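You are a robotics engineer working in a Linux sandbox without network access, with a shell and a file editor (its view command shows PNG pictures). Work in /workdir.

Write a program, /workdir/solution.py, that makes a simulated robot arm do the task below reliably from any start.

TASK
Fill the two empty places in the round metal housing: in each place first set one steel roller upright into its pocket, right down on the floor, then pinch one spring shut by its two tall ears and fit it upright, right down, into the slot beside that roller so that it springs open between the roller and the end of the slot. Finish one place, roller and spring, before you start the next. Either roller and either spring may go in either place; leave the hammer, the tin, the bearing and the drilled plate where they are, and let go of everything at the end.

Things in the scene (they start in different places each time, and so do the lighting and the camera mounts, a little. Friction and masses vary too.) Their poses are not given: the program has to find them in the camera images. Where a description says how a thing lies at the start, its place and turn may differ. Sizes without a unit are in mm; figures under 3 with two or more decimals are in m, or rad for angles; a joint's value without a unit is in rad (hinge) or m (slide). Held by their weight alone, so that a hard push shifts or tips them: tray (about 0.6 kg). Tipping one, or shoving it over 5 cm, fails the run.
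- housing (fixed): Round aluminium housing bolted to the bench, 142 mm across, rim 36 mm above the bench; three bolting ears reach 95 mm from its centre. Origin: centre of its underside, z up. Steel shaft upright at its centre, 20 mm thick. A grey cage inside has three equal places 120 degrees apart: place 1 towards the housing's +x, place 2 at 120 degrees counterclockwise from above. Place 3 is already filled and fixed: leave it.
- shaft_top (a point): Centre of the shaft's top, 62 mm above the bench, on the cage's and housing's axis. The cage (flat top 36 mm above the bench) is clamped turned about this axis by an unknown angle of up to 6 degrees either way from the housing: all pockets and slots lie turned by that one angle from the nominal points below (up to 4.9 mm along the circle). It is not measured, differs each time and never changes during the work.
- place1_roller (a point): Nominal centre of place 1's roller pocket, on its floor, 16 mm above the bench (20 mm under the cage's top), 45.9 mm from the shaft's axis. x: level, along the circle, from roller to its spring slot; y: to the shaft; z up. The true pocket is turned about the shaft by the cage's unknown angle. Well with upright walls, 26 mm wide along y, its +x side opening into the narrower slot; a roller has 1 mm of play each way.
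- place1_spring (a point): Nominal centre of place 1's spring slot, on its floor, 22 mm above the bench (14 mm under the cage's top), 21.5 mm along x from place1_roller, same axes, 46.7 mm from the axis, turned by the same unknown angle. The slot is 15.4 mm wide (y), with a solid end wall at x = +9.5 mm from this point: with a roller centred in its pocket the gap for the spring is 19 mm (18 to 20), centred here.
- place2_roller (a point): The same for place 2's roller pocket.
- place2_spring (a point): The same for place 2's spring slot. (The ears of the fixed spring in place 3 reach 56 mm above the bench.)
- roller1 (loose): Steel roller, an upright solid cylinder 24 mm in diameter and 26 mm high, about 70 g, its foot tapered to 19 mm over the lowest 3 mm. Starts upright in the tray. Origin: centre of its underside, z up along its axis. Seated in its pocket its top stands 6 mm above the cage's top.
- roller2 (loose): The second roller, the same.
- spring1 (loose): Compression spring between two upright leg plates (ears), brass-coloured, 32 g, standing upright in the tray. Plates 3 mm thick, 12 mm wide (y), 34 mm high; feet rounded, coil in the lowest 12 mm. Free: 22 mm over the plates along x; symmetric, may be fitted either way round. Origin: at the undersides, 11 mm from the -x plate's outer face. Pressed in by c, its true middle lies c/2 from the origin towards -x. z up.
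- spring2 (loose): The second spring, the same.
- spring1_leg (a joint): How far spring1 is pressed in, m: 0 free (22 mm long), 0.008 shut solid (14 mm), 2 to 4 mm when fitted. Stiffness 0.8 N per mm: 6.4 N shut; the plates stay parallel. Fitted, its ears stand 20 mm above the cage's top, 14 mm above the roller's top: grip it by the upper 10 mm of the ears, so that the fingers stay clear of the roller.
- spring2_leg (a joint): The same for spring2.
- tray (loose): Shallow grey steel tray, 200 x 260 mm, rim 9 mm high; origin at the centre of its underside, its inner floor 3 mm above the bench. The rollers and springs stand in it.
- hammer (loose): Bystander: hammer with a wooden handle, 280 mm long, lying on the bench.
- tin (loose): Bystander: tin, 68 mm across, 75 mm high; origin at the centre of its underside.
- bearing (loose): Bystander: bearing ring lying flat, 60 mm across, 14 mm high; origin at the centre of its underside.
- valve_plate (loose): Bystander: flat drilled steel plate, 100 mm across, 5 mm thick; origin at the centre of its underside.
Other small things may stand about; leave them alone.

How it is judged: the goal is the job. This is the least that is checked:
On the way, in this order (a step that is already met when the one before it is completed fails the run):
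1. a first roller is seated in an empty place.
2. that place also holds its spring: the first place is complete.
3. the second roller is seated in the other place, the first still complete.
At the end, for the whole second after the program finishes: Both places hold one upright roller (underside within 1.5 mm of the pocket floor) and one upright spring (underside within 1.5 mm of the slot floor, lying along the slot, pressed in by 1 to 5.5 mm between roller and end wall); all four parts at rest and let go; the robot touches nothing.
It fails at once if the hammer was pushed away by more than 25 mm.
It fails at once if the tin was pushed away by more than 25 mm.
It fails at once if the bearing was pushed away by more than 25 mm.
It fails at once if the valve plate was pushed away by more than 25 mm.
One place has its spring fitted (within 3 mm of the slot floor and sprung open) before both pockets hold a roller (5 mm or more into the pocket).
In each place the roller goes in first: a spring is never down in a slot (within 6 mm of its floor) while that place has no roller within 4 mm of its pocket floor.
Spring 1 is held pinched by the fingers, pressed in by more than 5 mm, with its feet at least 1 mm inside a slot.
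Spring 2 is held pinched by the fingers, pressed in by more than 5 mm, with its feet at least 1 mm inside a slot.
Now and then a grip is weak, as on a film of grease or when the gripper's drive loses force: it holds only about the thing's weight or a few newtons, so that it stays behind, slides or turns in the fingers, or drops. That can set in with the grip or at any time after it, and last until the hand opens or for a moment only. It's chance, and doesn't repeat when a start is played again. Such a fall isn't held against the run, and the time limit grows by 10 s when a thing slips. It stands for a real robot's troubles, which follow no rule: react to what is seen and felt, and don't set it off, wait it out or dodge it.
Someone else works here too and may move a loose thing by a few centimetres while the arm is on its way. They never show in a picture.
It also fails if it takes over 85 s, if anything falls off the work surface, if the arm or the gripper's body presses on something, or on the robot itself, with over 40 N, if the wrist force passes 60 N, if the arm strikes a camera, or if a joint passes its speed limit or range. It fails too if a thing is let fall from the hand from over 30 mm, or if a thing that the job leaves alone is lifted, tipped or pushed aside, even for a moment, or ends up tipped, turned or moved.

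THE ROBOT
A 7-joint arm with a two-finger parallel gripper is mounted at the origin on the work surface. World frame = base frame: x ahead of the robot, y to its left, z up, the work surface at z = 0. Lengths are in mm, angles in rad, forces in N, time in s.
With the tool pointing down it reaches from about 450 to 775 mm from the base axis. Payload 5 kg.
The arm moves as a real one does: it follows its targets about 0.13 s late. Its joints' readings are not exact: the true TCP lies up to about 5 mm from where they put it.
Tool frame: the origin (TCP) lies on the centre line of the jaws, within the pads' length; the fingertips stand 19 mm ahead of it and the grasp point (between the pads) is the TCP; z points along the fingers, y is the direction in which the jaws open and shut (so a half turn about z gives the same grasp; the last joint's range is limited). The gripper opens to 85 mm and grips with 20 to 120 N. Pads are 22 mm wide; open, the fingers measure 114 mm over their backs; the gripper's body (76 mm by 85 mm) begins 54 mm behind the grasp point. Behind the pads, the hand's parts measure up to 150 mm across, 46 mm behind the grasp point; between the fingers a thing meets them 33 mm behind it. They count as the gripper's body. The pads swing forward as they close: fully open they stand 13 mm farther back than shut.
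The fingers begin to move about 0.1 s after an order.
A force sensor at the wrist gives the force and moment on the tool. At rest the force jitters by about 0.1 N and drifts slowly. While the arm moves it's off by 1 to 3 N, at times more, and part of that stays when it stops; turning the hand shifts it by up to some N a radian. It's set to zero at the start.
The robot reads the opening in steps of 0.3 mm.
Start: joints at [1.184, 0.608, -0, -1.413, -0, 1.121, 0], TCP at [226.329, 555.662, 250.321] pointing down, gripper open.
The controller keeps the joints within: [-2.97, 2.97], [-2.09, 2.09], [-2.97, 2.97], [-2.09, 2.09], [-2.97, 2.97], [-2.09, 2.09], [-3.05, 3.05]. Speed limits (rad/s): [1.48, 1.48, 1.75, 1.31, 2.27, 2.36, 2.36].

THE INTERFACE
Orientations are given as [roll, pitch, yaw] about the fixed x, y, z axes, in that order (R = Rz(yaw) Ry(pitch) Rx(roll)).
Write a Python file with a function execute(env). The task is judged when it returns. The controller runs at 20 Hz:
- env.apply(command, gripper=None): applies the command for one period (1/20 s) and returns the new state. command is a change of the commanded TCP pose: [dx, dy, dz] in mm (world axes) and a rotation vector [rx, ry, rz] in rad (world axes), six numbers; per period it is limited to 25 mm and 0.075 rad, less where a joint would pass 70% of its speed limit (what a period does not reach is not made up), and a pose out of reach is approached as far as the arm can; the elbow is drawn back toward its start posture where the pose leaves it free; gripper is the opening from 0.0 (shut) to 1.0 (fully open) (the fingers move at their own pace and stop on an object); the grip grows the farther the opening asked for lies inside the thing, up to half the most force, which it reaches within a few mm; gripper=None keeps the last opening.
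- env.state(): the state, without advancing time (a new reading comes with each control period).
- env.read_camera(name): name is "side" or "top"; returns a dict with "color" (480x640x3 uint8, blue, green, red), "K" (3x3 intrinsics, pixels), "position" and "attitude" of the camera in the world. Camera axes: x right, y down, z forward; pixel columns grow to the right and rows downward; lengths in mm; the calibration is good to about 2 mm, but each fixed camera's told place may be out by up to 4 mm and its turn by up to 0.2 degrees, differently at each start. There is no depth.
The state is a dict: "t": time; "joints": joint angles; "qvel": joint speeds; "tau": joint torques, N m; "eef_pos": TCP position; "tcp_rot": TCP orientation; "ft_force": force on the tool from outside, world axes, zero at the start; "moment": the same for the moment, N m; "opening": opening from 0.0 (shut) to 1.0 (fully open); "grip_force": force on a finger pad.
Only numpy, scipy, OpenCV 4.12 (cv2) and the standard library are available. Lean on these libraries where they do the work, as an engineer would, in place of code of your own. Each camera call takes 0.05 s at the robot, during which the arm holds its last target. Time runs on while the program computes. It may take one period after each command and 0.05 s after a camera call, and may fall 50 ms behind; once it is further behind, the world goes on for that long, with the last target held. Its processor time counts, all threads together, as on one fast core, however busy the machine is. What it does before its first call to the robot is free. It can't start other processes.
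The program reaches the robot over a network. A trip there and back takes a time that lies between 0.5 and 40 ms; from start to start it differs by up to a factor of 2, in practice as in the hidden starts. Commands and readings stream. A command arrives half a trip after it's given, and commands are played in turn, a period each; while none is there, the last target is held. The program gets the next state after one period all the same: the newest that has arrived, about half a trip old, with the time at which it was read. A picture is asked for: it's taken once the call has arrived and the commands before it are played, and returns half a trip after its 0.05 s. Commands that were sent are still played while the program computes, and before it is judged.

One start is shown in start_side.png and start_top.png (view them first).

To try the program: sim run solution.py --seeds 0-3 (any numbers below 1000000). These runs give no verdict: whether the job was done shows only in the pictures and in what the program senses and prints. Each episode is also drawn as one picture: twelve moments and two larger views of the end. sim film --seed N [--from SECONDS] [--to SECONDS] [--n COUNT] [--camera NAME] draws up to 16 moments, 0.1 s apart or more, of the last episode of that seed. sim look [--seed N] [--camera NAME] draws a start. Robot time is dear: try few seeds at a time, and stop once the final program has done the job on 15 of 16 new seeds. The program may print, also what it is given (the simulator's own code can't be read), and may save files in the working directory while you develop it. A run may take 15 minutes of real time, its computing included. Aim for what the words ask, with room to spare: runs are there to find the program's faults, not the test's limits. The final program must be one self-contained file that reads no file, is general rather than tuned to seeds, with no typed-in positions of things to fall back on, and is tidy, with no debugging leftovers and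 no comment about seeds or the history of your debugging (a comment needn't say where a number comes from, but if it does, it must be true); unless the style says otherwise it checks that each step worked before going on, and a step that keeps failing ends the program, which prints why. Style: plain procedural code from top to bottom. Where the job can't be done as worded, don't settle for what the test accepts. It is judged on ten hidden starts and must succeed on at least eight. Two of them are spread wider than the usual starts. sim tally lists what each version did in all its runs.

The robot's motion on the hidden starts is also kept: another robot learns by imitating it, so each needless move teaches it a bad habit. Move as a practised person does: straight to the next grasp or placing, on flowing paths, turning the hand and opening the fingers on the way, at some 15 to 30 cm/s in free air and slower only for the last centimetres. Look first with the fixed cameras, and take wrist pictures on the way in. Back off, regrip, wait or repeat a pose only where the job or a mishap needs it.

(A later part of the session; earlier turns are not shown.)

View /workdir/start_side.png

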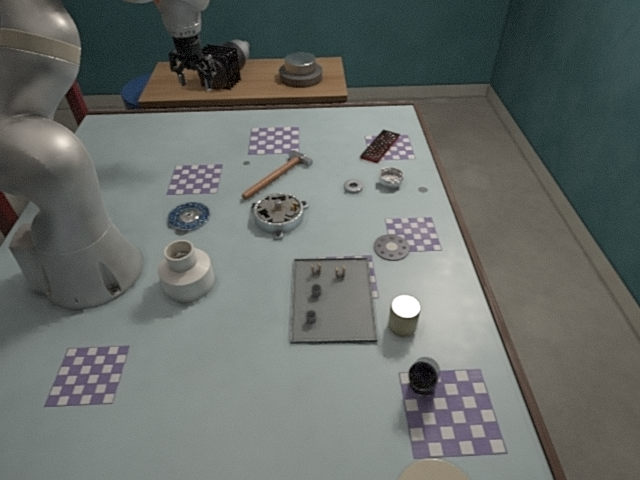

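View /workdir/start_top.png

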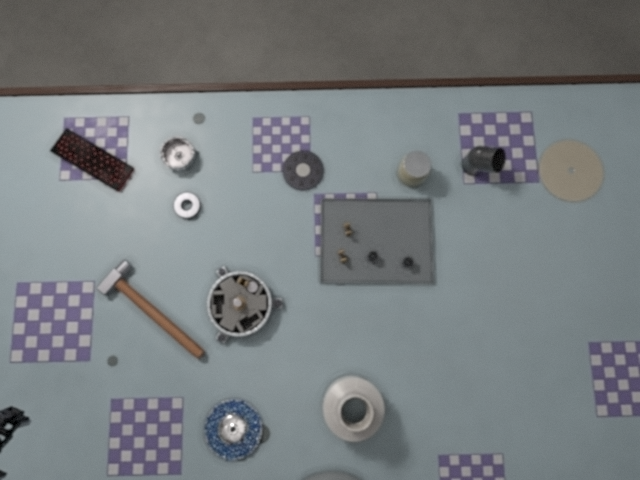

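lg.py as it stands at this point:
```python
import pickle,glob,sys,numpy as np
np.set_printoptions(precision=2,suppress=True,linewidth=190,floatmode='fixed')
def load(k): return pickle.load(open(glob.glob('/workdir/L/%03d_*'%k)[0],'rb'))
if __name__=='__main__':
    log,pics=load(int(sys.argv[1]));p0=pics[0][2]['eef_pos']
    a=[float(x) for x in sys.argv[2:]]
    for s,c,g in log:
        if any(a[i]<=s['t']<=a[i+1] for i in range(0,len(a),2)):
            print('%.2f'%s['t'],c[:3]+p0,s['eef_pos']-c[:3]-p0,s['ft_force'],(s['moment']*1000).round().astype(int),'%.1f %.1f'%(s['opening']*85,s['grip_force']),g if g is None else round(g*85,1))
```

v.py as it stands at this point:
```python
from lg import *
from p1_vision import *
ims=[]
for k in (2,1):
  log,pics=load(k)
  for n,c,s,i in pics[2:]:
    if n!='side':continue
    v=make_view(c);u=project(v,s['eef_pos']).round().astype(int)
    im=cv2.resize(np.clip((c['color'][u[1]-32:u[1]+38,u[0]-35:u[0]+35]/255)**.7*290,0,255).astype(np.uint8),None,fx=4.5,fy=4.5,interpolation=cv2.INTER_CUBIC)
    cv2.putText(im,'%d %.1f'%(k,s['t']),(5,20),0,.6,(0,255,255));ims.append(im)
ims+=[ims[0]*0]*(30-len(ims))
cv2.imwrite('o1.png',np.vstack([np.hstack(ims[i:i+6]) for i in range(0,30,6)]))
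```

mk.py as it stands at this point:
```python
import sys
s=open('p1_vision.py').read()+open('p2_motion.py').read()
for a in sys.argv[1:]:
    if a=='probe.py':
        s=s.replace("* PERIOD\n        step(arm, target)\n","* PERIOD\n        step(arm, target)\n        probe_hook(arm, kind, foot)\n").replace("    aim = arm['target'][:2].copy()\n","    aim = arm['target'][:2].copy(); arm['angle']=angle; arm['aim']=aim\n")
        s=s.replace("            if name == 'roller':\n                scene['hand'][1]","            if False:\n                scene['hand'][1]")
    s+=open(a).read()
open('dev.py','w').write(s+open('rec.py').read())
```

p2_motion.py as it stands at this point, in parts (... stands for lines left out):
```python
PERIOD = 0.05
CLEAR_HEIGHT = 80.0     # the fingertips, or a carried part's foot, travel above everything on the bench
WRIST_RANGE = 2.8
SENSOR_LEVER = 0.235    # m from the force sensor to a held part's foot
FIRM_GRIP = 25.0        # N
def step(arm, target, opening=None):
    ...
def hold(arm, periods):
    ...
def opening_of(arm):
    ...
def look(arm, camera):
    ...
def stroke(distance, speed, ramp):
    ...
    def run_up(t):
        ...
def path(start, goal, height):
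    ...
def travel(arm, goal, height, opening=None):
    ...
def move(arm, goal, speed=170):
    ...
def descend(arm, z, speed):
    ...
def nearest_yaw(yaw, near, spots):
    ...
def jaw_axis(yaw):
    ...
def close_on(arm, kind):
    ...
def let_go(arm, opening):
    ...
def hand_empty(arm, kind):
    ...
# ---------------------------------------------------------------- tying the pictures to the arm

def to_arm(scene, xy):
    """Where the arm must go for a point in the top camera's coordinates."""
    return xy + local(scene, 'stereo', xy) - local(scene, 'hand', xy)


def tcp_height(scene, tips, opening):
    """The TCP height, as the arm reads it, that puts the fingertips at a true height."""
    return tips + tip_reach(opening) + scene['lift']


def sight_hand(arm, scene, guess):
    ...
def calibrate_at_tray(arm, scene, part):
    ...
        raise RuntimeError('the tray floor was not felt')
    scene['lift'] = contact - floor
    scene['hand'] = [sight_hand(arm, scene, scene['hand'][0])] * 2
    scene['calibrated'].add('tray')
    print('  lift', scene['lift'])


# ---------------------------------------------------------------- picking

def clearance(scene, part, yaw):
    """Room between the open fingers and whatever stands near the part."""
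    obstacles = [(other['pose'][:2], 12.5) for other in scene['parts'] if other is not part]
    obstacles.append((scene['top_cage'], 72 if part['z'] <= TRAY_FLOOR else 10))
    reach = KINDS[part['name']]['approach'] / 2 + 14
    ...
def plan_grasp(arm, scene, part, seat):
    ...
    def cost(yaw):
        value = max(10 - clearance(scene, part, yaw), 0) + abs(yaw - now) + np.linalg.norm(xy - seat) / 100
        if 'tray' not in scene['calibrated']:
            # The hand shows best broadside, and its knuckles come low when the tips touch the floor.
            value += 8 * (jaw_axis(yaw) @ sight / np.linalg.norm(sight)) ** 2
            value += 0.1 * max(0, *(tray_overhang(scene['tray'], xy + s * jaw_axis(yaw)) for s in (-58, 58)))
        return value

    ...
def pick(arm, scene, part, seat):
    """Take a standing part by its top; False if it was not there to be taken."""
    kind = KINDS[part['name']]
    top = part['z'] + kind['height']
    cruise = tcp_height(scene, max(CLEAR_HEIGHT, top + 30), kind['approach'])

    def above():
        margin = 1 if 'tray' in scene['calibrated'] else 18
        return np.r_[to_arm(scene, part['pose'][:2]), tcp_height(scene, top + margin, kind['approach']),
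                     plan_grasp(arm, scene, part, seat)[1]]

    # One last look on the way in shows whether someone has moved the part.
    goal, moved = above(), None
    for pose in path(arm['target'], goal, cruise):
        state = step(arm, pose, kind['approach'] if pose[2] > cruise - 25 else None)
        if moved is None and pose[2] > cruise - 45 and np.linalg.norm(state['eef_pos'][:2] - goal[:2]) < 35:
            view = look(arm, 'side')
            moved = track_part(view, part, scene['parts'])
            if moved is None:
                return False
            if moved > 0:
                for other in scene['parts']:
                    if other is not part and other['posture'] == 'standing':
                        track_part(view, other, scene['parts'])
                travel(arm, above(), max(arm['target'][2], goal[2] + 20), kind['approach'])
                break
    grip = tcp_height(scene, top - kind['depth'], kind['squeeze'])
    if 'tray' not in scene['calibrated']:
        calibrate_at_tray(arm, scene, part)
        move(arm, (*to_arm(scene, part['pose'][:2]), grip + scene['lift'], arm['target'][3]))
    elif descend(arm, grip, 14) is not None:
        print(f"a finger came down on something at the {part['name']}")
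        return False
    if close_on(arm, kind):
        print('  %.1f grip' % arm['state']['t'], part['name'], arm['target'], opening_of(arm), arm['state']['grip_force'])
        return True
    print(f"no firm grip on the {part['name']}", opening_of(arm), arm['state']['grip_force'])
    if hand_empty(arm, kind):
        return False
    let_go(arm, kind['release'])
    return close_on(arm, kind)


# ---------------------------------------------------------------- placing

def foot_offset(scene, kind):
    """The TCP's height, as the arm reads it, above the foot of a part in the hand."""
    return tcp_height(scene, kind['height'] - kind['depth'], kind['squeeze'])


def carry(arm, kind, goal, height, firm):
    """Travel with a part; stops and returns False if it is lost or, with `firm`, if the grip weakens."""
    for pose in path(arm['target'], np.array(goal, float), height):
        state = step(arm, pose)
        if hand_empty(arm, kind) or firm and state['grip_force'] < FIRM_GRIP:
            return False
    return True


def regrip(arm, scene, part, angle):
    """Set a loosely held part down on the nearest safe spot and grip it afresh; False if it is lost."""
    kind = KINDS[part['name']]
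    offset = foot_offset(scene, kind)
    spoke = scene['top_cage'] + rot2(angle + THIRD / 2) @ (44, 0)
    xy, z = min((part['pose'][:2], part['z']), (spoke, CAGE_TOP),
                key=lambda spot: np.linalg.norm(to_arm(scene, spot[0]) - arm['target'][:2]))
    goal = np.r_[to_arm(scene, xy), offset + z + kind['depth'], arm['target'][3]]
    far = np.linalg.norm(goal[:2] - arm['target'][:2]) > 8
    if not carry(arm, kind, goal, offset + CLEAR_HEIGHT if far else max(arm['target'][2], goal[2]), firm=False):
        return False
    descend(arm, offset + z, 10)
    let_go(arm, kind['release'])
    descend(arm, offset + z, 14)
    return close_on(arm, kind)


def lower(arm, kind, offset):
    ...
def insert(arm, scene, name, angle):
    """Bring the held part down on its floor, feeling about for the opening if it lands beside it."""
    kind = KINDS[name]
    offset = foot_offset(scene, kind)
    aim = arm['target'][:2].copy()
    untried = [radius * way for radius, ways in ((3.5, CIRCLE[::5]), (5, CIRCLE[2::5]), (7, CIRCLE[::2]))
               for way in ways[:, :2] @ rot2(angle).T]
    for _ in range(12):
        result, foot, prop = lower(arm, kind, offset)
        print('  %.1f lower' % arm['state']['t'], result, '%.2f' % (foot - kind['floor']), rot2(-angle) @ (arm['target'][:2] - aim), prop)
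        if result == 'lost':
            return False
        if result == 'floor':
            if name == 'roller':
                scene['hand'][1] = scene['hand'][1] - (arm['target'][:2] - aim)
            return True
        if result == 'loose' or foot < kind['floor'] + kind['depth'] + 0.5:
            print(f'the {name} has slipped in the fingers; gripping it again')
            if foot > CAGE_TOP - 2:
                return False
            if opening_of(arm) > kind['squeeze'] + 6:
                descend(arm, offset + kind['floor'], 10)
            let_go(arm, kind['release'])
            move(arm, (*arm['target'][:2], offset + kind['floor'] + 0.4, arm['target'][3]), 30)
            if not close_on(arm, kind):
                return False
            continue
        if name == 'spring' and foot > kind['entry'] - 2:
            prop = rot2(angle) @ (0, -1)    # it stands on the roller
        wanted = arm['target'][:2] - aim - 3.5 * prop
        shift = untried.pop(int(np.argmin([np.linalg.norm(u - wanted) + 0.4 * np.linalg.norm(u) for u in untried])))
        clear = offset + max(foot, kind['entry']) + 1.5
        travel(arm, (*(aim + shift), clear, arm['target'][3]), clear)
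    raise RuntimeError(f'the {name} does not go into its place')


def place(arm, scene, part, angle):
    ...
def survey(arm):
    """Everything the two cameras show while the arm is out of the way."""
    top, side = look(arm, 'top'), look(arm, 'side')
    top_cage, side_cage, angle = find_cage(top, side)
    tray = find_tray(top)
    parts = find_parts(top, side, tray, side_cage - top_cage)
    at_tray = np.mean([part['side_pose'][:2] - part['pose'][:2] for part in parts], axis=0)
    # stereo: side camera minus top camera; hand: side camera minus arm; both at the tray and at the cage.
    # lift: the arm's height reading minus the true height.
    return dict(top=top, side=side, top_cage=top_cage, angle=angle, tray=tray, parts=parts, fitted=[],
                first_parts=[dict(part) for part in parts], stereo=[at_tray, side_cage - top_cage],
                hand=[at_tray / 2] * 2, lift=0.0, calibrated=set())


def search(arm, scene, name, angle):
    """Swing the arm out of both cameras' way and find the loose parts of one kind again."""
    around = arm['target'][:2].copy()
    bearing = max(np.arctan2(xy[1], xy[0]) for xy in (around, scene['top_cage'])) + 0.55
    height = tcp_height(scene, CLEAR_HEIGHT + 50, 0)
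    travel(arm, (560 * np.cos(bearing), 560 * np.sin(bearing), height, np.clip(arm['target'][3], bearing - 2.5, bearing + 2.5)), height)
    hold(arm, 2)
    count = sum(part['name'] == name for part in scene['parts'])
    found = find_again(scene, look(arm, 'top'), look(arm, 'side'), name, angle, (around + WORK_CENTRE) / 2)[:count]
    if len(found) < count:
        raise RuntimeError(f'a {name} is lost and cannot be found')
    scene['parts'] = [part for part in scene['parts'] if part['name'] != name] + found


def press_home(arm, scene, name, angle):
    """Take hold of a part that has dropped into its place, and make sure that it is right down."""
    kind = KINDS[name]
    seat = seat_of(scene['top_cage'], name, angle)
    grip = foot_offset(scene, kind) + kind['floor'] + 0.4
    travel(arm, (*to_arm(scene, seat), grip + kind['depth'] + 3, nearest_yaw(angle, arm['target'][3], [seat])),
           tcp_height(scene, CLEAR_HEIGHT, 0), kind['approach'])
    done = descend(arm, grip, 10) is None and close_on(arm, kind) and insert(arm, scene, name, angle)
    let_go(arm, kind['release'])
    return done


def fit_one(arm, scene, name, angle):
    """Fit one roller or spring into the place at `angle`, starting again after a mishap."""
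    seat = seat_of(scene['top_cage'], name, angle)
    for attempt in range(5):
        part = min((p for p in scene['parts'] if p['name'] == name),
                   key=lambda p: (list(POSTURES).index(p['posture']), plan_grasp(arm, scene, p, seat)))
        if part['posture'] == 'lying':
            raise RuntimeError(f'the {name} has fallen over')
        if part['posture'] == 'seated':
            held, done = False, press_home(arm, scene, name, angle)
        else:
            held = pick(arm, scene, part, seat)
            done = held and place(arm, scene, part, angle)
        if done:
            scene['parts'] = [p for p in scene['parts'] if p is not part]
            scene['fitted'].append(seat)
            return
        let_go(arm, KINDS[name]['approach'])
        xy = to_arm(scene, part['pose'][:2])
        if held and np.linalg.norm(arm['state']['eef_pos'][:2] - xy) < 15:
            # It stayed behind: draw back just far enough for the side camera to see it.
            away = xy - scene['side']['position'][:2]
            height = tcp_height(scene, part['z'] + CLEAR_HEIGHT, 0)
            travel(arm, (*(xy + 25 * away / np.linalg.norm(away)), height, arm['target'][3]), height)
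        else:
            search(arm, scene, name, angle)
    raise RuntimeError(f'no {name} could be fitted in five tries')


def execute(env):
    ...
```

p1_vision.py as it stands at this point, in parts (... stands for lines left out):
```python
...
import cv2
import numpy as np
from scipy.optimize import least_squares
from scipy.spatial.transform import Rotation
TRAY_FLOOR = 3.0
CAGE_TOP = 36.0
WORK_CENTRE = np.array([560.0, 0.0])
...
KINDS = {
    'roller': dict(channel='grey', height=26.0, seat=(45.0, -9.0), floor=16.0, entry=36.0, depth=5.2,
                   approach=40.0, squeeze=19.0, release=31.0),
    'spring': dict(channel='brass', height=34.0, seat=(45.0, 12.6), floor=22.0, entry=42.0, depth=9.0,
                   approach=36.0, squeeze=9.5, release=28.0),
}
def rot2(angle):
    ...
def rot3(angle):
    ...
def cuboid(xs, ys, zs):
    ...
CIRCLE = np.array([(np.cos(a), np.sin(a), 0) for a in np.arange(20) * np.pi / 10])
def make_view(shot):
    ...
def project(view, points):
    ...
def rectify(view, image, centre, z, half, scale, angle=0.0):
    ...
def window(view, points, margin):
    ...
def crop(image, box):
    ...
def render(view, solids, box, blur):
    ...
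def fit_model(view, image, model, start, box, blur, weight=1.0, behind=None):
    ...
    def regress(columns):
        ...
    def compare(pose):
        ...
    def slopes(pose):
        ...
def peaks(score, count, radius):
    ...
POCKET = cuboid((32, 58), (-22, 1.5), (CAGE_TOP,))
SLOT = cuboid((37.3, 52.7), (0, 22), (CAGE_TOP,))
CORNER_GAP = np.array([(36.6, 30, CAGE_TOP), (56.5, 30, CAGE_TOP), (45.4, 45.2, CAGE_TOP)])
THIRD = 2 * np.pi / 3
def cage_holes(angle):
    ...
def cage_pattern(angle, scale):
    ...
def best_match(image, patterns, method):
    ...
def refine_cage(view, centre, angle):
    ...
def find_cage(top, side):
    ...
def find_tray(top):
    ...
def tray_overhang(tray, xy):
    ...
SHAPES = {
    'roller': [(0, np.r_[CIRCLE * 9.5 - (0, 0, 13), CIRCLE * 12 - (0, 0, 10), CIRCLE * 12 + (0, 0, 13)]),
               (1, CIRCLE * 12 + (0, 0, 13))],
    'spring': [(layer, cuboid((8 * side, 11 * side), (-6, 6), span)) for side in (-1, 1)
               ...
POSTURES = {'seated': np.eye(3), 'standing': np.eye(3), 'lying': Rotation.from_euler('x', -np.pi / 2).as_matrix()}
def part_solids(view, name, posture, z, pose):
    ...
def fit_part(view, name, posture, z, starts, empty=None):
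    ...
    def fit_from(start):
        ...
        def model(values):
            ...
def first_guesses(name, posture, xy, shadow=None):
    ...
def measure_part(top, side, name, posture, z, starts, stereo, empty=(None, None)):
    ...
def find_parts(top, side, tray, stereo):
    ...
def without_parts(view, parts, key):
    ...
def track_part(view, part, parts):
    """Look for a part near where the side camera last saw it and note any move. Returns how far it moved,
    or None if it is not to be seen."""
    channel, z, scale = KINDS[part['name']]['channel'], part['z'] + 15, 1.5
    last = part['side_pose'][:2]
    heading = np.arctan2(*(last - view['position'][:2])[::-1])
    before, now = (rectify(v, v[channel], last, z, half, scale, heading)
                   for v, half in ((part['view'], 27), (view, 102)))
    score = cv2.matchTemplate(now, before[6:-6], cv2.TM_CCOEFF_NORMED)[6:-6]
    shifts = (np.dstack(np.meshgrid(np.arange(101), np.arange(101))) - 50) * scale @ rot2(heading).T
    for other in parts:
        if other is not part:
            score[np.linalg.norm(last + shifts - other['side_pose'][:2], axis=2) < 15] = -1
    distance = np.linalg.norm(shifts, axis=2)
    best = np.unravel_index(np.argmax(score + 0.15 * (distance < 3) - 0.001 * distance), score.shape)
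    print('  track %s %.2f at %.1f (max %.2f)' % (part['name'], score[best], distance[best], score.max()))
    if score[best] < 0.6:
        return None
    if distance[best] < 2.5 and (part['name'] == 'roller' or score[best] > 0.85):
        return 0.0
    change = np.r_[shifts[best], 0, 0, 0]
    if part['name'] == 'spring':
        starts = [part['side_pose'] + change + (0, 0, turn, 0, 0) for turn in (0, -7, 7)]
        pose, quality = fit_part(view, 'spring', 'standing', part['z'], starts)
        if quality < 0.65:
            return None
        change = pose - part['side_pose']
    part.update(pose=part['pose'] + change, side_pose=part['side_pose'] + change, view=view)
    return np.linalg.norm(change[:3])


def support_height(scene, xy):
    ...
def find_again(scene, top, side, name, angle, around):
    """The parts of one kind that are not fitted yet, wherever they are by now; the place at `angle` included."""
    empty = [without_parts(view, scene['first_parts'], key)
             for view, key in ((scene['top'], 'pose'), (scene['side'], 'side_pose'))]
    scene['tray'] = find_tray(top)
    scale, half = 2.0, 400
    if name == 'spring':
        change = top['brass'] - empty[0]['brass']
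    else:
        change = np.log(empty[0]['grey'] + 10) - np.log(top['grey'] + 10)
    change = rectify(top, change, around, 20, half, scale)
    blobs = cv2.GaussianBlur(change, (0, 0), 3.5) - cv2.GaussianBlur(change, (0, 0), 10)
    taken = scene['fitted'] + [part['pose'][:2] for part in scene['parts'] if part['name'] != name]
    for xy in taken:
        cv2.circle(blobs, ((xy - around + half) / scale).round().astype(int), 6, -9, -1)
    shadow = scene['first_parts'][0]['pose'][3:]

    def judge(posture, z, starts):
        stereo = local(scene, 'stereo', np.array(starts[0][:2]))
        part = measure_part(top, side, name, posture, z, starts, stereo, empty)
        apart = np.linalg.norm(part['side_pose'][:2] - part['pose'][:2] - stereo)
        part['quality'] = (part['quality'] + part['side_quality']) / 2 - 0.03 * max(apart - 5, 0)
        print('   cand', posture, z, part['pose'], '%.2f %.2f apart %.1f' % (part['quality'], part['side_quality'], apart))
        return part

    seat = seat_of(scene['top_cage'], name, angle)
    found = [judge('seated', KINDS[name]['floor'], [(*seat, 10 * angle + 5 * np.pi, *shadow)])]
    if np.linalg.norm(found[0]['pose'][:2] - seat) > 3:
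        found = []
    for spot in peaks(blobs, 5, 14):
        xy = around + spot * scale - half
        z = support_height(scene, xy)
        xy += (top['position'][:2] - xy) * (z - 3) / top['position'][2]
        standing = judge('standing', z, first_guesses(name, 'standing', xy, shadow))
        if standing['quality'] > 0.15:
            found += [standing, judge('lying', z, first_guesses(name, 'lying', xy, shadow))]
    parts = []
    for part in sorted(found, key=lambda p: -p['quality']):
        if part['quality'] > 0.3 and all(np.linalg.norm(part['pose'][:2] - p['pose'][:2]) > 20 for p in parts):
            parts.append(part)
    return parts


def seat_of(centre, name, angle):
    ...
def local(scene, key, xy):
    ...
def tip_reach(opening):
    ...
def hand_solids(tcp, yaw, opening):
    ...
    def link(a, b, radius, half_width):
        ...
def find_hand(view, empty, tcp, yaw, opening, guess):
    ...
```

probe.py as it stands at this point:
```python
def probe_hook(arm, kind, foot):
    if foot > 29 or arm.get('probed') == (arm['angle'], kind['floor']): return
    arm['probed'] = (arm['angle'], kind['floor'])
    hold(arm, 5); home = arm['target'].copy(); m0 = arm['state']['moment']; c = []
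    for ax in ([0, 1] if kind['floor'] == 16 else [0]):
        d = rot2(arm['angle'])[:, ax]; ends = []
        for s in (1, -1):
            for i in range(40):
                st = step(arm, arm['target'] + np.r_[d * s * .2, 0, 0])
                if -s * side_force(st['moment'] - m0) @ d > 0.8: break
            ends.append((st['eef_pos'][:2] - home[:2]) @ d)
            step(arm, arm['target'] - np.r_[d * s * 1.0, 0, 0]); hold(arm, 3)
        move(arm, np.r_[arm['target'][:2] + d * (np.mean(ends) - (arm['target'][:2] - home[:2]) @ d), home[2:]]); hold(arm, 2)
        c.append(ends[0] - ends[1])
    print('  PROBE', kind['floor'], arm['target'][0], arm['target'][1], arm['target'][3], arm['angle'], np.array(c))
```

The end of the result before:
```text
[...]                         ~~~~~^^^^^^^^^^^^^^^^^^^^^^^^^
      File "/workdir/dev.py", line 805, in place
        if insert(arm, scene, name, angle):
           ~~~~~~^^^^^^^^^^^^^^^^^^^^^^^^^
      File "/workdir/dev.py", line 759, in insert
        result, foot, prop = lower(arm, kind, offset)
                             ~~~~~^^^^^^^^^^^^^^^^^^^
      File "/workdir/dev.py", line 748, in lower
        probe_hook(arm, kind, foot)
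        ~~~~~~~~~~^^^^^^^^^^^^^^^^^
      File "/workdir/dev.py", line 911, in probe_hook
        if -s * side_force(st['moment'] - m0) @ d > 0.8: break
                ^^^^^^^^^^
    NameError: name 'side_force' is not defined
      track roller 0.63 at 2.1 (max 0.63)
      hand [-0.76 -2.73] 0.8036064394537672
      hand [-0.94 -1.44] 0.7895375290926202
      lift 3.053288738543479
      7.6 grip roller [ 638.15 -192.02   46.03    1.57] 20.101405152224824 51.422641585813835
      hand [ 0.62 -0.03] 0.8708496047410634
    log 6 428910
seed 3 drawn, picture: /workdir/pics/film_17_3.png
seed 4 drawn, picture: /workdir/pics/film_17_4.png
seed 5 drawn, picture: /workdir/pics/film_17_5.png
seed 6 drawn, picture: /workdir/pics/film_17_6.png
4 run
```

```bash
cd /workdir; wc -l p1_vision.py p2_motion.py; cat > v.py <<'E'
from lg import *
exec(open('p1_vision.py').read())
r=np.array([(527,-146.4,21.85-3-tip_reach(46.7)),(603,-220,2.90),(487,-229,2.17),(531.7,-277,2.65),(522.7,-174.8,2.29),(604.2,-144.4,2.70),(638,-192,3.05)])
R=np.hypot(r[:,0],r[:,1]);c=np.polyfit(R-600,r[:,2],1);print(c*(1000,1),r[:,2]-np.polyval(c,R-600))
ims=[]
for k in (6,1):
  log,pics=load(k)
  u=project(make_view(pics[1][1]),pics[3][2]['eef_pos']*(1,1,0)+(0,0,15)).round().astype(int)
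  for n,c,s,i in pics[1:4]:
    ims.append(cv2.resize(np.clip((c['color'][u[1]-55:u[1]+30,u[0]-42:u[0]+43]/255)**.7*290,0,255).astype(np.uint8),None,fx=6,fy=6,interpolation=cv2.INTER_CUBIC))
cv2.imwrite('o1.png',np.vstack([np.hstack(ims[:3]),np.hstack(ims[3:])]))
E
python3 v.py; python3 lg.py 6 3.9 5.8 10.2 11.6
```

View /workdir/o1.png

```text
  439 p1_vision.py
  461 p2_motion.py
  900 total
[6.49 2.62] [ 0.05  0.01 -0.04  0.04 -0.01 -0.05  0.00]
3.94 [653.60 -63.13 118.33] [ 0.04 37.42  5.89] [ 0.45  1.14 -1.15] [ 19  15 -16] 39.9 0.0 40.0
3.99 [653.05 -76.94 116.16] [ 0.82 37.48  5.88] [-0.75  0.40  0.48] [-14  -4 -18] 39.9 0.0 40.0
4.04 [652.21 -90.76 114.00] [ 1.62 37.51  5.88] [-0.23 -0.23 -0.33] [-10  -5 -10] 39.9 0.0 40.0
4.09 [ 651.08 -104.57  111.83] [ 2.41 37.53  5.88] [-0.34 -0.74 -0.47] [ 6 -1  3] 39.9 0.0 40.0
4.14 [ 649.65 -118.38  109.67] [ 3.20 37.51  5.87] [-0.00  0.10  0.04] [-17 -17 -18] 39.9 0.0 40.0
4.19 [ 647.94 -132.17  107.51] [ 4.00 37.48  5.88] [0.89 1.33 0.29] [ 6 -8 12] 39.9 0.0 40.0
4.24 [ 645.97 -145.65  105.39] [ 4.75 37.16  5.83] [0.26 0.55 0.11] [ -8 -12 -17] 39.9 0.0 40.0
4.29 [ 643.88 -158.22  103.35] [ 5.33 35.97  5.71] [-0.10  0.57  0.67] [-14  -7  -7] 39.9 0.0 40.0
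4.34 [ 641.83 -169.31  100.99] [ 5.62 33.56  5.95] [ 0.22  0.83 -0.07] [-26  -2  -2] 39.9 0.0 40.0
4.39 [ 639.98 -178.52   97.79] [ 5.54 29.90  7.01] [-0.52  0.18  0.01] [-46  17 -17] 39.9 0.0 40.0
4.44 [ 638.46 -185.63   93.53] [ 5.08 25.25  8.90] [-1.43 -0.29  0.52] [-57  23 -24] 39.9 0.0 40.0
4.49 [ 637.34 -190.61   88.31] [ 4.30 20.01 11.22] [-0.01 -1.79  0.35] [-87   5  -2] 39.9 0.0 40.0
4.61 [ 636.64 -193.66   82.55] [1.57 7.40 8.79] [-1.48 -2.04 -0.65] [-120   58  -21] 39.9 0.0 40.0
4.66 [ 636.29 -195.14   76.87] [ 1.35  5.94 11.85] [-0.83 -0.52  1.70] [-21   0 -22] 39.9 0.0 40.0
4.71 [ 636.19 -195.59   71.91] [ 1.02  3.91 13.07] [-0.91 -0.42  1.44] [-34  11  -5] 39.9 0.0 None
4.76 [ 636.18 -195.62   68.15] [ 0.60  2.12 12.19] [-0.51 -0.98  0.81] [-54  25 -33] 39.9 0.0 None
4.81 [ 636.18 -195.62   65.79] [0.27 1.01 9.84] [-0.16 -0.17 -0.43] [-26   4  -7] 39.9 0.0 None
4.86 [ 636.18 -195.62   64.72] [0.07 0.47 6.81] [-0.42 -0.20 -0.72] [-2 17 -6] 39.9 0.0 None
4.91 [ 636.18 -195.62   64.50] [-0.06  0.22  3.95] [-0.26  0.25 -0.96] [-12  17 -14] 39.9 0.0 None
4.96 [ 636.18 -195.62   64.50] [-0.10  0.12  1.97] [-0.52  0.00 -0.72] [-17  16 -26] 39.9 0.0 None
5.01 [ 636.18 -195.62   64.50] [-0.08  0.13  0.90] [-0.67  0.08 -0.36] [ -2  21 -32] 39.9 0.0 None
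5.06 [ 636.18 -195.62   64.50] [-0.06  0.07  0.40] [-0.58  0.04  0.16] [-17   1  -4] 39.9 0.0 None
5.17 [ 636.19 -195.60   64.37] [-0.03 -0.01  0.18] [-0.63 -0.18  0.07] [  0  15 -10] 39.9 0.0 None
5.22 [ 636.23 -195.49   63.53] [-0.06 -0.13  0.96] [-0.88 -0.11  0.12] [-13  23 -15] 39.9 0.0 None
5.28 [ 636.32 -195.23   61.55] [-0.13 -0.37  2.74] [-0.60 -0.15  0.31] [-19  28 -19] 39.9 0.0 None
5.33 [ 636.47 -194.82   58.43] [-0.21 -0.71  5.21] [-0.88 -0.17  0.64] [ -9  15 -12] 39.9 0.0 None
5.38 [ 636.66 -194.31   54.59] [-0.29 -1.05  7.60] [-0.48  0.12  0.87] [-8 17 -8] 39.9 0.0 None
5.42 [ 636.85 -193.79   50.63] [-0.35 -1.26  9.20] [-0.23 -0.09  0.99] [-16  -3   4] 39.9 0.0 None
5.47 [ 637.05 -193.26   46.67] [-0.40 -1.36 10.04] [ 0.09 -0.43  0.92] [-31   6 -15] 39.9 0.0 None
5.53 [ 637.24 -192.74   42.71] [-0.44 -1.41 10.44] [-0.45  0.19  1.05] [  3  21 -15] 39.9 0.0 None
5.58 [ 637.43 -192.22   38.75] [-0.47 -1.42 10.61] [-0.10 -0.65  0.99] [-21 -12 -13] 39.9 0.0 None
5.62 [ 637.62 -191.70   34.83] [-0.48 -1.42 10.65] [-0.31  0.14  0.52] [-5  4  1] 39.9 0.0 None
5.67 [ 637.79 -191.25   31.39] [-0.47 -1.35 10.16] [-0.11  0.60  0.84] [ 1 -1  3] 39.9 0.0 None
5.72 [ 637.91 -190.93   29.00] [-0.42 -1.15  8.71] [-0.63  0.63  0.42] [11 -1  2] 39.9 0.0 None
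5.78 [ 637.96 -190.77   27.81] [-0.34 -0.84  6.41] [-1.16 -0.20 -0.21] [ 5 23 -9] 39.9 0.0 None
10.21 [519.28 111.70  81.09] [1.09 0.98 1.40] [-0.44  0.16 -0.21] [-1 -7 -5] 20.1 50.9 None
10.26 [519.24 111.66  81.03] [0.72 0.68 0.94] [-0.21  0.06 -0.89] [ 8 15  3] 20.1 50.9 None
10.31 [519.24 111.66  80.23] [0.36 0.35 1.28] [-0.79 -0.29 -0.64] [-11  19 -10] 20.1 50.9 None
10.36 [519.24 111.66  79.73] [0.16 0.16 1.37] [-1.01  0.17 -0.42] [-10  14 -16] 20.1 50.9 None
10.41 [519.24 111.66  79.23] [0.06 0.07 1.38] [-1.13 -0.16 -0.63] [-17  11 -37] 20.1 50.9 None
10.46 [519.24 111.66  78.73] [0.01 0.04 1.35] [-0.72  0.19 -0.76] [ -7   1 -11] 20.1 50.9 None
10.51 [519.24 111.66  78.23] [-0.01  0.03  1.35] [-0.65  0.45 -0.58] [-12   7 -14] 20.1 50.9 None
10.56 [519.24 111.66  77.73] [-0.04  0.03  1.33] [-0.59  0.08 -0.46] [ -8  -5 -12] 20.1 50.9 None
10.61 [519.24 111.66  77.23] [-0.04  0.03  1.33] [-0.76 -0.06 -0.62] [ 3 13 -3] 20.1 50.9 None
10.66 [519.24 111.66  76.73] [-0.04  0.02  1.32] [-0.84 -0.10 -0.23] [ -3   3 -12] 20.1 50.9 None
10.71 [519.24 111.66  76.23] [-0.01  0.01  1.34] [-0.31  0.12  0.33] [  79 -103  -15] 20.1 51.0 None
10.76 [519.29 111.70  75.73] [0.02 0.01 1.38] [-0.28  0.94  1.53] [ 265 -206  -24] 20.1 51.1 None
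10.81 [519.40 111.84  75.23] [-0.00 -0.05  1.44] [0.08 2.33 3.43] [ 517 -202  -15] 20.1 51.4 None
10.86 [519.51 112.11  76.49] [-0.02 -0.19 -0.26] [-0.16  3.74  6.20] [ 812 -106  -23] 20.1 51.7 None
10.91 [519.55 112.41  76.06] [-0.04 -0.30  0.01] [-0.73  3.13  4.33] [718 -43 -41] 20.1 51.5 None
10.96 [519.58 112.71  75.89] [-0.02 -0.47  0.27] [-0.90  2.33  2.59] [531  15 -26] 20.1 51.3 None
11.01 [519.57 112.99  75.98] [ 0.01 -0.55  0.15] [-1.05  2.16  2.48] [452  60 -26] 20.1 51.3 None
11.06 [519.55 113.22  75.95] [ 0.05 -0.55  0.12] [-0.99  1.63  2.06] [341  38 -19] 20.1 51.2 None
11.11 [519.53 113.40  75.89] [ 0.06 -0.50  0.14] [-0.76  0.94  1.47] [237  14 -30] 20.1 51.1 None
11.16 [519.53 113.52  75.39] [ 0.05 -0.41  0.59] [-0.53  0.67  0.88] [155  -4 -18] 20.1 51.1 None
11.21 [519.54 113.61  74.59] [ 0.06 -0.30  1.27] [-0.18  0.56  0.95] [163 -47 -20] 20.1 51.0 None
11.26 [519.56 113.70  73.79] [ 0.04 -0.22  1.75] [-0.21  1.43  2.07] [318 -46  -7] 20.1 51.2 None
11.31 [519.59 113.86  75.36] [-0.00 -0.25 -0.38] [ 0.22  1.05 -0.60] [ 269 -108   -6] 20.1 50.9 None
11.36 [519.65 114.01  74.56] [-0.11 -0.29  0.12] [ 0.03  0.80 -1.14] [ 217 -152  -22] 20.1 50.9 None
11.41 [519.73 114.12  73.76] [-0.17 -0.29  0.99] [-0.52  0.66 -0.32] [155 -43 -18] 20.1 50.9 None
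11.46 [519.76 114.20  72.96] [-0.11 -0.24  1.60] [-0.61  0.66  0.14] [139 -16 -28] 20.1 50.9 None
11.51 [519.77 114.28  72.16] [-0.09 -0.20  1.91] [-0.56  0.45 -0.13] [137  13 -18] 20.1 50.9 None
11.56 [519.77 114.35  71.36] [-0.07 -0.19  2.03] [-0.59  0.42 -0.24] [ 98  39 -11] 20.1 50.9 None
```

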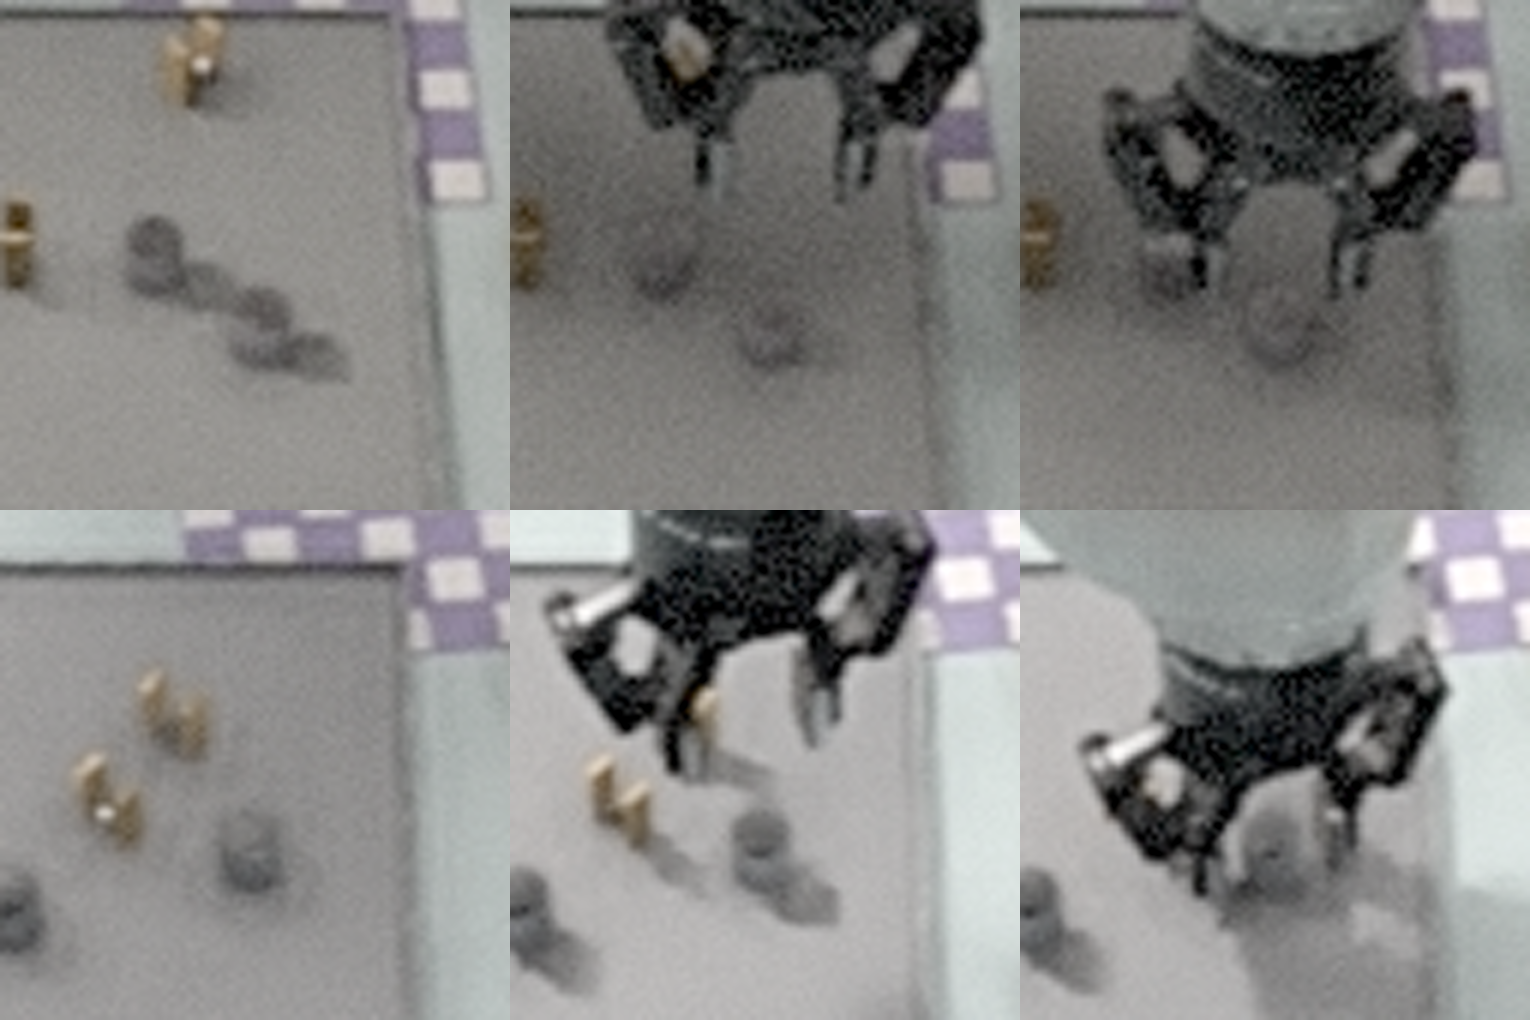

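```bash
cd /workdir; python3 - <<'E'
import re
s=open('p2_motion.py').read()
a=s.index("def tcp_height(");b=s.index("# ---------------------------------------------------------------- picking")
s=s[:a]+'''def sag(xy):
    """How far the hand hangs below the height that the joints report (measured by touching down at several reaches)."""
    return 2.6 + 0.0065 * (np.hypot(xy[0], xy[1]) - 600)


def tcp_height(xy, tips, opening):
    """The TCP height, as the arm reads it, that puts the fingertips at a true height."""
    return tips + tip_reach(opening) + sag(xy)


def foot_offset(xy, kind):
    """The TCP's height, as the arm reads it, above the foot of a part in the hand."""
    return tcp_height(xy, kind['height'] - kind['depth'], kind['squeeze'])


def sight_hand(arm, scene, guess):
    """The side camera's offset from the arm's coordinates, from a picture of the hand at rest."""
    hold(arm, 1)
    view = look(arm, 'side')
    tcp = arm['env'].state()['eef_pos']
    opening = opening_of(arm) + arm['state']['grip_force'] / 18     # the linkage gives under load
    offset, quality = find_hand(view, scene['side'], tcp - (0, 0, sag(tcp)), arm['target'][3], opening, guess)
    print('  hand', offset, quality)
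    return offset if quality > 0.55 and np.linalg.norm(offset - guess) < 14 else guess


'''+s[b:]
a=s.index("def foot_offset(scene");b=s.index("def carry(")
s=s[:a]+s[b:]
s=s.replace('''            # The hand shows best broadside, and its knuckles come low when the tips touch the floor.
            value += 8 * (jaw_axis(yaw) @ sight / np.linalg.norm(sight)) ** 2
            value += 0.1 * max(0, *(tray_overhang(scene['tray'], xy + s * jaw_axis(yaw)) for s in (-58, 58)))
''','''            value += 8 * (jaw_axis(yaw) @ sight / np.linalg.norm(sight)) ** 2     # the hand shows best broadside
''')
s=s.replace("cruise = tcp_height(scene, max(","cruise = tcp_height(part['pose'], max(").replace("tcp_height(scene, top + margin","tcp_height(part['pose'], top + margin")
s=s.replace('''    grip = tcp_height(scene, top - kind['depth'], kind['squeeze'])
    if 'tray' not in scene['calibrated']:
        calibrate_at_tray(arm, scene, part)
        move(arm, (*to_arm(scene, part['pose'][:2]), grip + scene['lift'], arm['target'][3]))
    elif descend(arm, grip, 14) is not None:
''','''    if 'tray' not in scene['calibrated']:
        scene['hand'] = [sight_hand(arm, scene, scene['hand'][0])] * 2
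        scene['calibrated'].add('tray')
        move(arm, np.r_[above()[:3], arm['target'][3]], 80)
    if descend(arm, part['z'] + foot_offset(part['pose'], kind), 14) is not None:
''').replace("else 18\n","else 14\n")
s=s.replace('''    offset = foot_offset(scene, kind)
    spoke =''','''    spoke =''').replace('''    goal = np.r_[to_arm(scene, xy), offset + z +''','''    offset = foot_offset(xy, kind)
    goal = np.r_[to_arm(scene, xy), offset + z +''')
s=s.replace('''    offset = foot_offset(scene, kind)
    aim =''','''    offset = foot_offset(arm['target'], kind)
    aim =''')
s=s.replace('''    offset = foot_offset(scene, kind)
    seat = seat_of(scene['top_cage'], name, angle)
''','''    seat = seat_of(scene['top_cage'], name, angle)
    offset = foot_offset(seat, kind)
''').replace("                hold(arm, 2)\n                scene['hand'][1]","                scene['hand'][1]")
s=s.replace("tcp_height(scene, CLEAR_HEIGHT + 50, 0)","tcp_height(around, CLEAR_HEIGHT + 50, 0)").replace("foot_offset(scene, kind) + kind['floor']","foot_offset(seat, kind) + kind['floor']").replace("tcp_height(scene, CLEAR_HEIGHT, 0)","tcp_height(seat, CLEAR_HEIGHT, 0)").replace("tcp_height(scene, part['z'] + CLEAR","tcp_height(xy, part['z'] + CLEAR")
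s=s.replace("    # lift: the arm's height reading minus the true height.\n","").replace(" lift=0.0,","")
s=s.replace('''            move(arm, (*arm['target'][:2], offset + kind['floor'] + 0.4, arm['target'][3]), 30)
''','''            step(arm, np.r_[arm['target'][:2], max(arm['target'][2], offset + kind['floor']), arm['target'][3]])
            descend(arm, offset + kind['floor'] + 0.4, 10)
''')
open('p2_motion.py','w').write(s)
s=open('p1_vision.py').read()
s=s.replace('''    if score[best] < 0.6:
        return None
''','''    if score[best] < 0.7:
        return 0.0 if part['name'] == 'roller' else None    # in the arm's shadow a roller may hardly show
''')
open('p1_vision.py','w').write(s)
s=open('probe.py').read()
s=s.replace("side_force(st['moment'] - m0)","np.array([-(st['moment'] - m0)[1],(st['moment'] - m0)[0]])/.235")
s=s.replace("arm['target'][0], arm['target'][1], arm['target'][3], arm['angle'], np.array(c))","arm['target'], arm['angle'], 'err world',arm['target'][:2]-arm['aim'],'cage',rot2(-arm['angle'])@(arm['target'][:2]-arm['aim']),np.array(c))")
open('probe.py','w').write(s)
E
grep -n "scene\['lift\|(scene, kind)\|tcp_height(scene" p2_motion.py; python3 mk.py probe.py; sim run dev.py --seeds 6-7
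```

```text
seed 6: ran (50.77 s, 0.48 s of it while the program computed)
  peaks (forces smoothed over 0.04 s; joint_speed as a share of its limit): {'wrist_N': 12.55, 'joint_speed': 0.49}
  printed:
      track roller 0.66 at 2.1 (max 0.66)
      hand [-0.57 -0.2 ] 0.804859260359819
      6.3 grip roller [ 637.78 -193.26   46.      1.57] 20.101405152224824 51.44679271616042
      hand [ 0.76 -0.79] 0.8711717780619932
      PROBE 16.0 [519.83 114.43  67.9    1.57] 5.454571739971749 err world [0.74 2.01] cage [-0.98  1.91] [2.26 2.54]
      14.8 lower floor 0.48 [-0.98  1.91] None
      track spring 0.95 at 0.0 (max 0.95)
      17.9 grip spring [617.64 -60.49  50.01   2.24] 10.64192037470726 51.861711353994906
      PROBE 22.0 [535.21 126.8   72.44   2.31] 5.454571739971749 err world [ 0.2  -0.22] cage [ 0.3 -0. ] [3.05]
      24.3 lower floor 0.50 [ 0.3 -0. ] None
      track roller 0.58 at 2.1 (max 0.60)
      27.5 grip roller [ 596.44 -158.31   45.68    2.3 ] 20.101405152224824 52.012324780225754
      PROBE 16.0 [515.89 194.83  68.21   2.3 ] 7.548966842364944 err world [-1.51  2.95] cage [2.36 2.33] [2.24 2.62]
      36.7 lower floor 0.37 [2.36 2.33] None
      track spring 0.99 at 0.0 (max 0.99)
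      41.0 grip spring [ 544.32 -154.83   49.66   -0.05] 10.64192037470726 51.59750461578369
      PROBE 22.0 [497.25 199.8   72.34   1.27] 7.548966842364944 err world [0.45 1.43] cage [ 1.5 -0. ] [3.77]
      48.4 lower floor 0.81 [ 1.5 -0. ] None
    both places are filled
    log 8 428910
seed 7: ran (49.14 s, 0.5 s of it while the program computed)
  peaks (forces smoothed over 0.04 s; joint_speed as a share of its limit): {'wrist_N': 17.88, 'joint_speed': 0.5}
  printed:
      track roller 0.99 at 0.0 (max 0.99)
      hand [-5.03 -1.34] 0.8990212984647777
      6.3 grip roller [ 523.44 -243.98   45.42    1.57] 20.101405152224824 52.241605622693896
      hand [-4.24 -1.99] 0.8984912271149363
      PROBE 16.0 [524.58  46.62  67.87   1.57] 4.6173211083025905 err world [0.31 1.41] cage [-1.43  0.17] [2.63 2.37]
      14.5 lower floor 0.29 [-1.43  0.17] None
      track spring 0.99 at 0.0 (max 0.99)
      17.6 grip spring [ 526.69 -139.33   49.52    1.34] 10.64192037470726 52.06054719257037
      PROBE 22.0 [545.66  41.98  72.43   1.48] 4.6173211083025905 err world [-0.11 -1.18] cage [ 1.19 -0.  ] [3.24]
      24.1 lower floor 0.51 [ 1.19 -0.  ] None
      track roller 0.99 at 0.0 (max 0.99)
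      27.6 grip roller [ 522.41 -304.33   45.6     1.47] 20.101405152224824 52.05703024752438
      PROBE 16.0 [581.82 101.86  68.39   1.47] 6.711716210695785 err world [-0.35  2.19] cage [0.59 2.13] [2.32 2.78]
      36.5 lower floor 0.32 [0.59 2.13] None
      track spring 0.95 at 1.5 (max 0.95)
      40.1 grip spring [ 471.66 -189.15   49.28    1.5 ] 10.64192037470726 52.39252030849457
      PROBE 22.0 [571.21 118.38  72.67   0.43] 6.711716210695785 err world [-1.98 -0.93] cage [-2.19 -0.03] [3.65]
      46.8 lower floor 0.24 [-2.19 -0.03] None
    both places are filled
    log 7 389243
seed 6 drawn, picture: /workdir/pics/film_19_6.png
seed 7 drawn, picture: /workdir/pics/film_19_7.png
2 run
```

```bash
cd /workdir; sim run dev.py --seeds 8-12 | tee r1.txt | grep -v peaks
```

```text
seed 8: ran (53.29 s, 0.55 s of it while the program computed)
  printed:
      track roller 0.99 at 0.0 (max 0.99)
      hand [-2.77 -7.25] 0.8491630906790558
      6.2 grip roller [ 458.63 -159.23   44.83    1.68] 20.101405152224824 52.99747990036849
      hand [-1.12 -9.13] 0.8302373000665849
      PROBE 16.0 [582.07 127.44  68.56   1.68] 1.773106411173169 err world [1.25 3.59] cage [ 3.26 -1.95] [2.58 2.22]
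      15.1 lower floor 0.18 [ 3.26 -1.95] None
      track spring 1.00 at 0.0 (max 1.00)
      19.0 grip spring [ 535.52 -285.35   49.94    1.56] 10.64192037470726 51.54984581284225
      PROBE 22.0 [559.46 120.49  72.61   1.77] 1.773106411173169 err world [-0.2   0.97] cage [0.99 0.  ] [3.18]
      26.3 lower floor 0.53 [0.99 0.  ] None
      track roller 0.99 at 0.0 (max 0.99)
      30.0 grip roller [ 435.62 -250.19   44.94    1.78] 20.101405152224824 52.61966513469815
      33.1 lower stuck 19.54 [-0.27 -0.85] [-0.09 -1.  ]
      PROBE 16.0 [543.78  58.38  68.01   1.78] 3.8675015135663644 err world [2.36 3.56] cage [-4.13 -1.1 ] [2.52 2.83]
      40.3 lower floor 0.26 [-4.13 -1.1 ] None
      track spring 1.00 at 0.0 (max 1.00)
      44.2 grip spring [ 479.87 -329.17   49.78    1.14] 10.64192037470726 51.967406272888184
      PROBE 22.0 [557.46  40.2   72.52   0.73] 3.8675015135663644 err world [1.72 1.54] cage [-2.3  -0.01] [3.6]
      50.9 lower floor 0.53 [-2.3  -0.01] None
    both places are filled
    log 9 422902
seed 9: ran (55.27 s, 0.57 s of it while the program computed)
  printed:
      track roller 1.00 at 0.0 (max 1.00)
      hand [-4.67 -1.02] 0.9062072449892228
      6.6 grip roller [ 405.44 -243.79   44.77    1.78] 20.101405152224824 52.919459385448135
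      hand [-4.58 -1.35] 0.8891466103100683
      PROBE 16.0 [626.2  184.99  68.74   1.78] 1.8214074917345913 err world [0.25 1.5 ] cage [ 1.39 -0.62] [2.6  2.24]
      16.1 lower floor 0.20 [ 1.39 -0.62] None
      track spring 1.00 at 0.0 (max 1.00)
      20.4 grip spring [ 473.09 -286.38   49.6     1.12] 10.64192037470726 51.83414697647095
      PROBE 22.0 [605.61 175.81  73.02   1.82] 1.8214074917345913 err world [ 0.59 -2.32] cage [-2.4  0. ] [3.64]
      27.8 lower floor 0.35 [-2.4  0. ] None
      track roller 1.00 at 0.0 (max 1.00)
      32.0 grip roller [ 446.16 -334.26   45.32    1.78] 20.101405152224824 51.83169265743345
      PROBE 16.0 [591.12 114.66  68.33   1.78] 3.9158025941277863 err world [1.19 2.02] cage [-2.27 -0.61] [2.2 2.6]
      40.6 lower floor 0.23 [-2.27 -0.61] None
      track spring 1.00 at 0.0 (max 1.00)
      45.0 grip spring [ 382.47 -332.87   49.3     0.39] 10.64192037470726 51.91214203834534
      PROBE 22.0 [604.43  96.61  72.9    0.77] 3.9158025941277863 err world [-0.59 -0.58] cage [0.83 0.  ] [3.6]
      52.9 lower floor 0.54 [0.83 0.  ] None
    both places are filled
    log 10 400005
seed 10: ran (56.53 s, 0.5 s of it while the program computed)
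  printed:
      track roller 0.87 at 2.1 (max 0.88)
      hand [-3.05  2.07] 0.8425150464734528
      5.8 grip roller [ 611.83 -105.89   45.71    1.47] 20.101405152224824 52.04097651410848
    the grip on the roller gave way 5.9417 [ 611.83 -105.89   46.18]
      track roller 0.86 at 3.0 (max 0.89)
      track roller 0.83 at 2.1 (max 0.87)
      track spring 0.99 at 0.0 (max 0.99)
      track spring 0.97 at 1.5 (max 0.97)
      9.4 grip roller [ 608.84 -105.77   45.69    1.47] 20.101405152224824 51.956347346131224
      hand [-2.76  4.54] 0.8902510527004568
      PROBE 16.0 [462.37 100.94  67.03   1.47] 4.141137035318997 err world [1.48 2.28] cage [-2.72  0.02] [2.62 2.58]
      17.7 lower floor 0.51 [-2.72  0.02] None
      track spring 0.89 at 0.0 (max 0.89)
      21.3 grip spring [ 554.02 -197.53   49.82    1.35] 10.64192037470726 52.07953333854675
      PROBE 22.0 [479.48  87.64  72.05   1.  ] 4.141137035318997 err world [0.42 0.66] cage [-0.78  0.  ] [3.63]
      28.0 lower floor 0.54 [-0.78  0.  ] None
      track roller 0.82 at 2.1 (max 0.86)
      31.1 grip roller [ 579.39 -154.49   45.58    1.05] 20.101405152224824 52.10655056987889
    the grip on the roller gave way 31.7083 [ 580.4  -145.58  109.84]
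      PROBE 16.0 [538.91 122.9   67.87   1.05] 6.235532137712193 err world [1.61 2.38] cage [1.49 2.45] [2.36 2.98]
      43.3 lower floor 0.36 [1.49 2.45] None
      track spring 0.99 at 0.0 (max 0.99)
      47.0 grip spring [ 648.91 -176.51   50.37   -0.05] 10.64192037470726 51.56606733798981
      PROBE 22.0 [538.93 142.07  72.5   -0.05] 6.235532137712193 err world [ 0.59 -0.03] cage [ 0.59 -0.  ] [3.61]
      54.2 lower floor 0.59 [ 0.59 -0.  ] None
    both places are filled
    log 12 427561
seed 11: ran (52.33 s, 0.55 s of it while the program computed)
  printed:
      track roller 1.00 at 0.0 (max 1.00)
      hand [-2.28 -0.82] 0.862055968267631
      6.2 grip roller [ 486.32 -203.65   45.08    1.68] 20.101405152224824 52.54767206031829
      hand [-0.81 -0.51] 0.8114033741366008
      PROBE 16.0 [418.52 148.26  67.31   1.68] 3.2376781616954196 err world [1.51 1.32] cage [-1.63 -1.17] [2.15 2.81]
      14.7 lower floor 0.48 [-1.63 -1.17] None
      track spring 1.00 at 0.0 (max 1.00)
      18.4 grip spring [ 555.5  -142.96   49.69    1.91] 10.64192037470726 52.10692487533379
      PROBE 22.0 [420.46 125.57  71.7    0.1 ] 3.2376781616954196 err world [1.38 0.13] cage [-1.38  0.  ] [3.55]
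      25.6 lower floor 0.49 [-1.38  0.  ] None
      track roller 1.00 at 0.0 (max 1.00)
      29.2 grip roller [ 566.69 -208.87   45.57    0.1 ] 20.101405152224824 51.99125444632955
      PROBE 16.0 [482.61 100.77  67.74   0.1 ] 5.332073264088615 err world [1.13 0.33] cage [0.39 1.11] [2.37 2.61]
      37.9 lower stuck 3.66 [0.19 0.68] [ 0.7  -0.71]
    the roller has slipped in the fingers; gripping it again
      39.2 lower floor 0.56 [0.19 0.68] None
      track spring 1.00 at 0.0 (max 1.00)
      42.9 grip spring [ 606.87 -169.19   50.06   -0.86] 10.64192037470726 51.39008210040629
      PROBE 22.0 [500.37 111.19  71.6   -0.95] 5.332073264088615 err world [ 1.31 -1.8 ] cage [2.22 0.02] [3.05]
      50.0 lower floor 0.71 [2.22 0.02] None
    both places are filled
    log 11 398958
seed 12: ran (48.07 s, 0.58 s of it while the program computed)
  printed:
      track roller 0.99 at 0.0 (max 0.99)
      hand [-6.77  0.35] 0.884112686311326
      6.2 grip roller [ 477.71 -172.06   44.96    1.68] 20.101405152224824 52.60548275895417
      hand [-6.63 -0.65] 0.8868922004978215
      PROBE 16.0 [481.21  54.43  67.62   1.68] 4.1771722783948055 err world [0.5  2.75] cage [-2.62 -0.97] [2.38 2.4 ]
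      14.2 lower floor 0.29 [-2.62 -0.97] None
      track spring 1.00 at 0.0 (max 1.00)
      17.3 grip spring [ 518.52 -104.5    49.42    0.86] 10.64192037470726 51.86041738372296
      PROBE 22.0 [500.29  42.24  72.14   1.04] 4.1771722783948055 err world [0.96 1.6 ] cage [-1.87  0.01] [3.42]
      23.1 lower floor 0.55 [-1.87  0.01] None
      track roller 0.99 at 0.0 (max 0.99)
      26.1 grip roller [ 555.42 -178.45   45.46    1.05] 20.101405152224824 51.68722961330786
      PROBE 16.0 [556.5   78.17  68.22   1.05] 6.271567380788001 err world [0.2 1.9] cage [0.18 1.9 ] [2.34 2.98]
      34.5 lower floor 0.34 [0.18 1.9 ] None
      track spring 1.00 at 0.0 (max 1.00)
      38.2 grip spring [ 572.11 -244.41   50.03   -0.7 ] 10.64192037470726 51.48678660392761
      PROBE 22.0 [558.03  97.86  72.56  -0.01] 6.271567380788001 err world [ 1.49 -0.02] cage [ 1.49 -0.  ] [3.74]
      45.7 lower floor 0.62 [ 1.49 -0.  ] None
    both places are filled
    log 13 411547
seed 8 drawn, picture: /workdir/pics/film_24_8.png
seed 9 drawn, picture: /workdir/pics/film_24_9.png
seed 10 drawn, picture: /workdir/pics/film_24_10.png
seed 11 drawn, picture: /workdir/pics/film_24_11.png
seed 12 drawn, picture: /workdir/pics/film_24_12.png
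5 run
```

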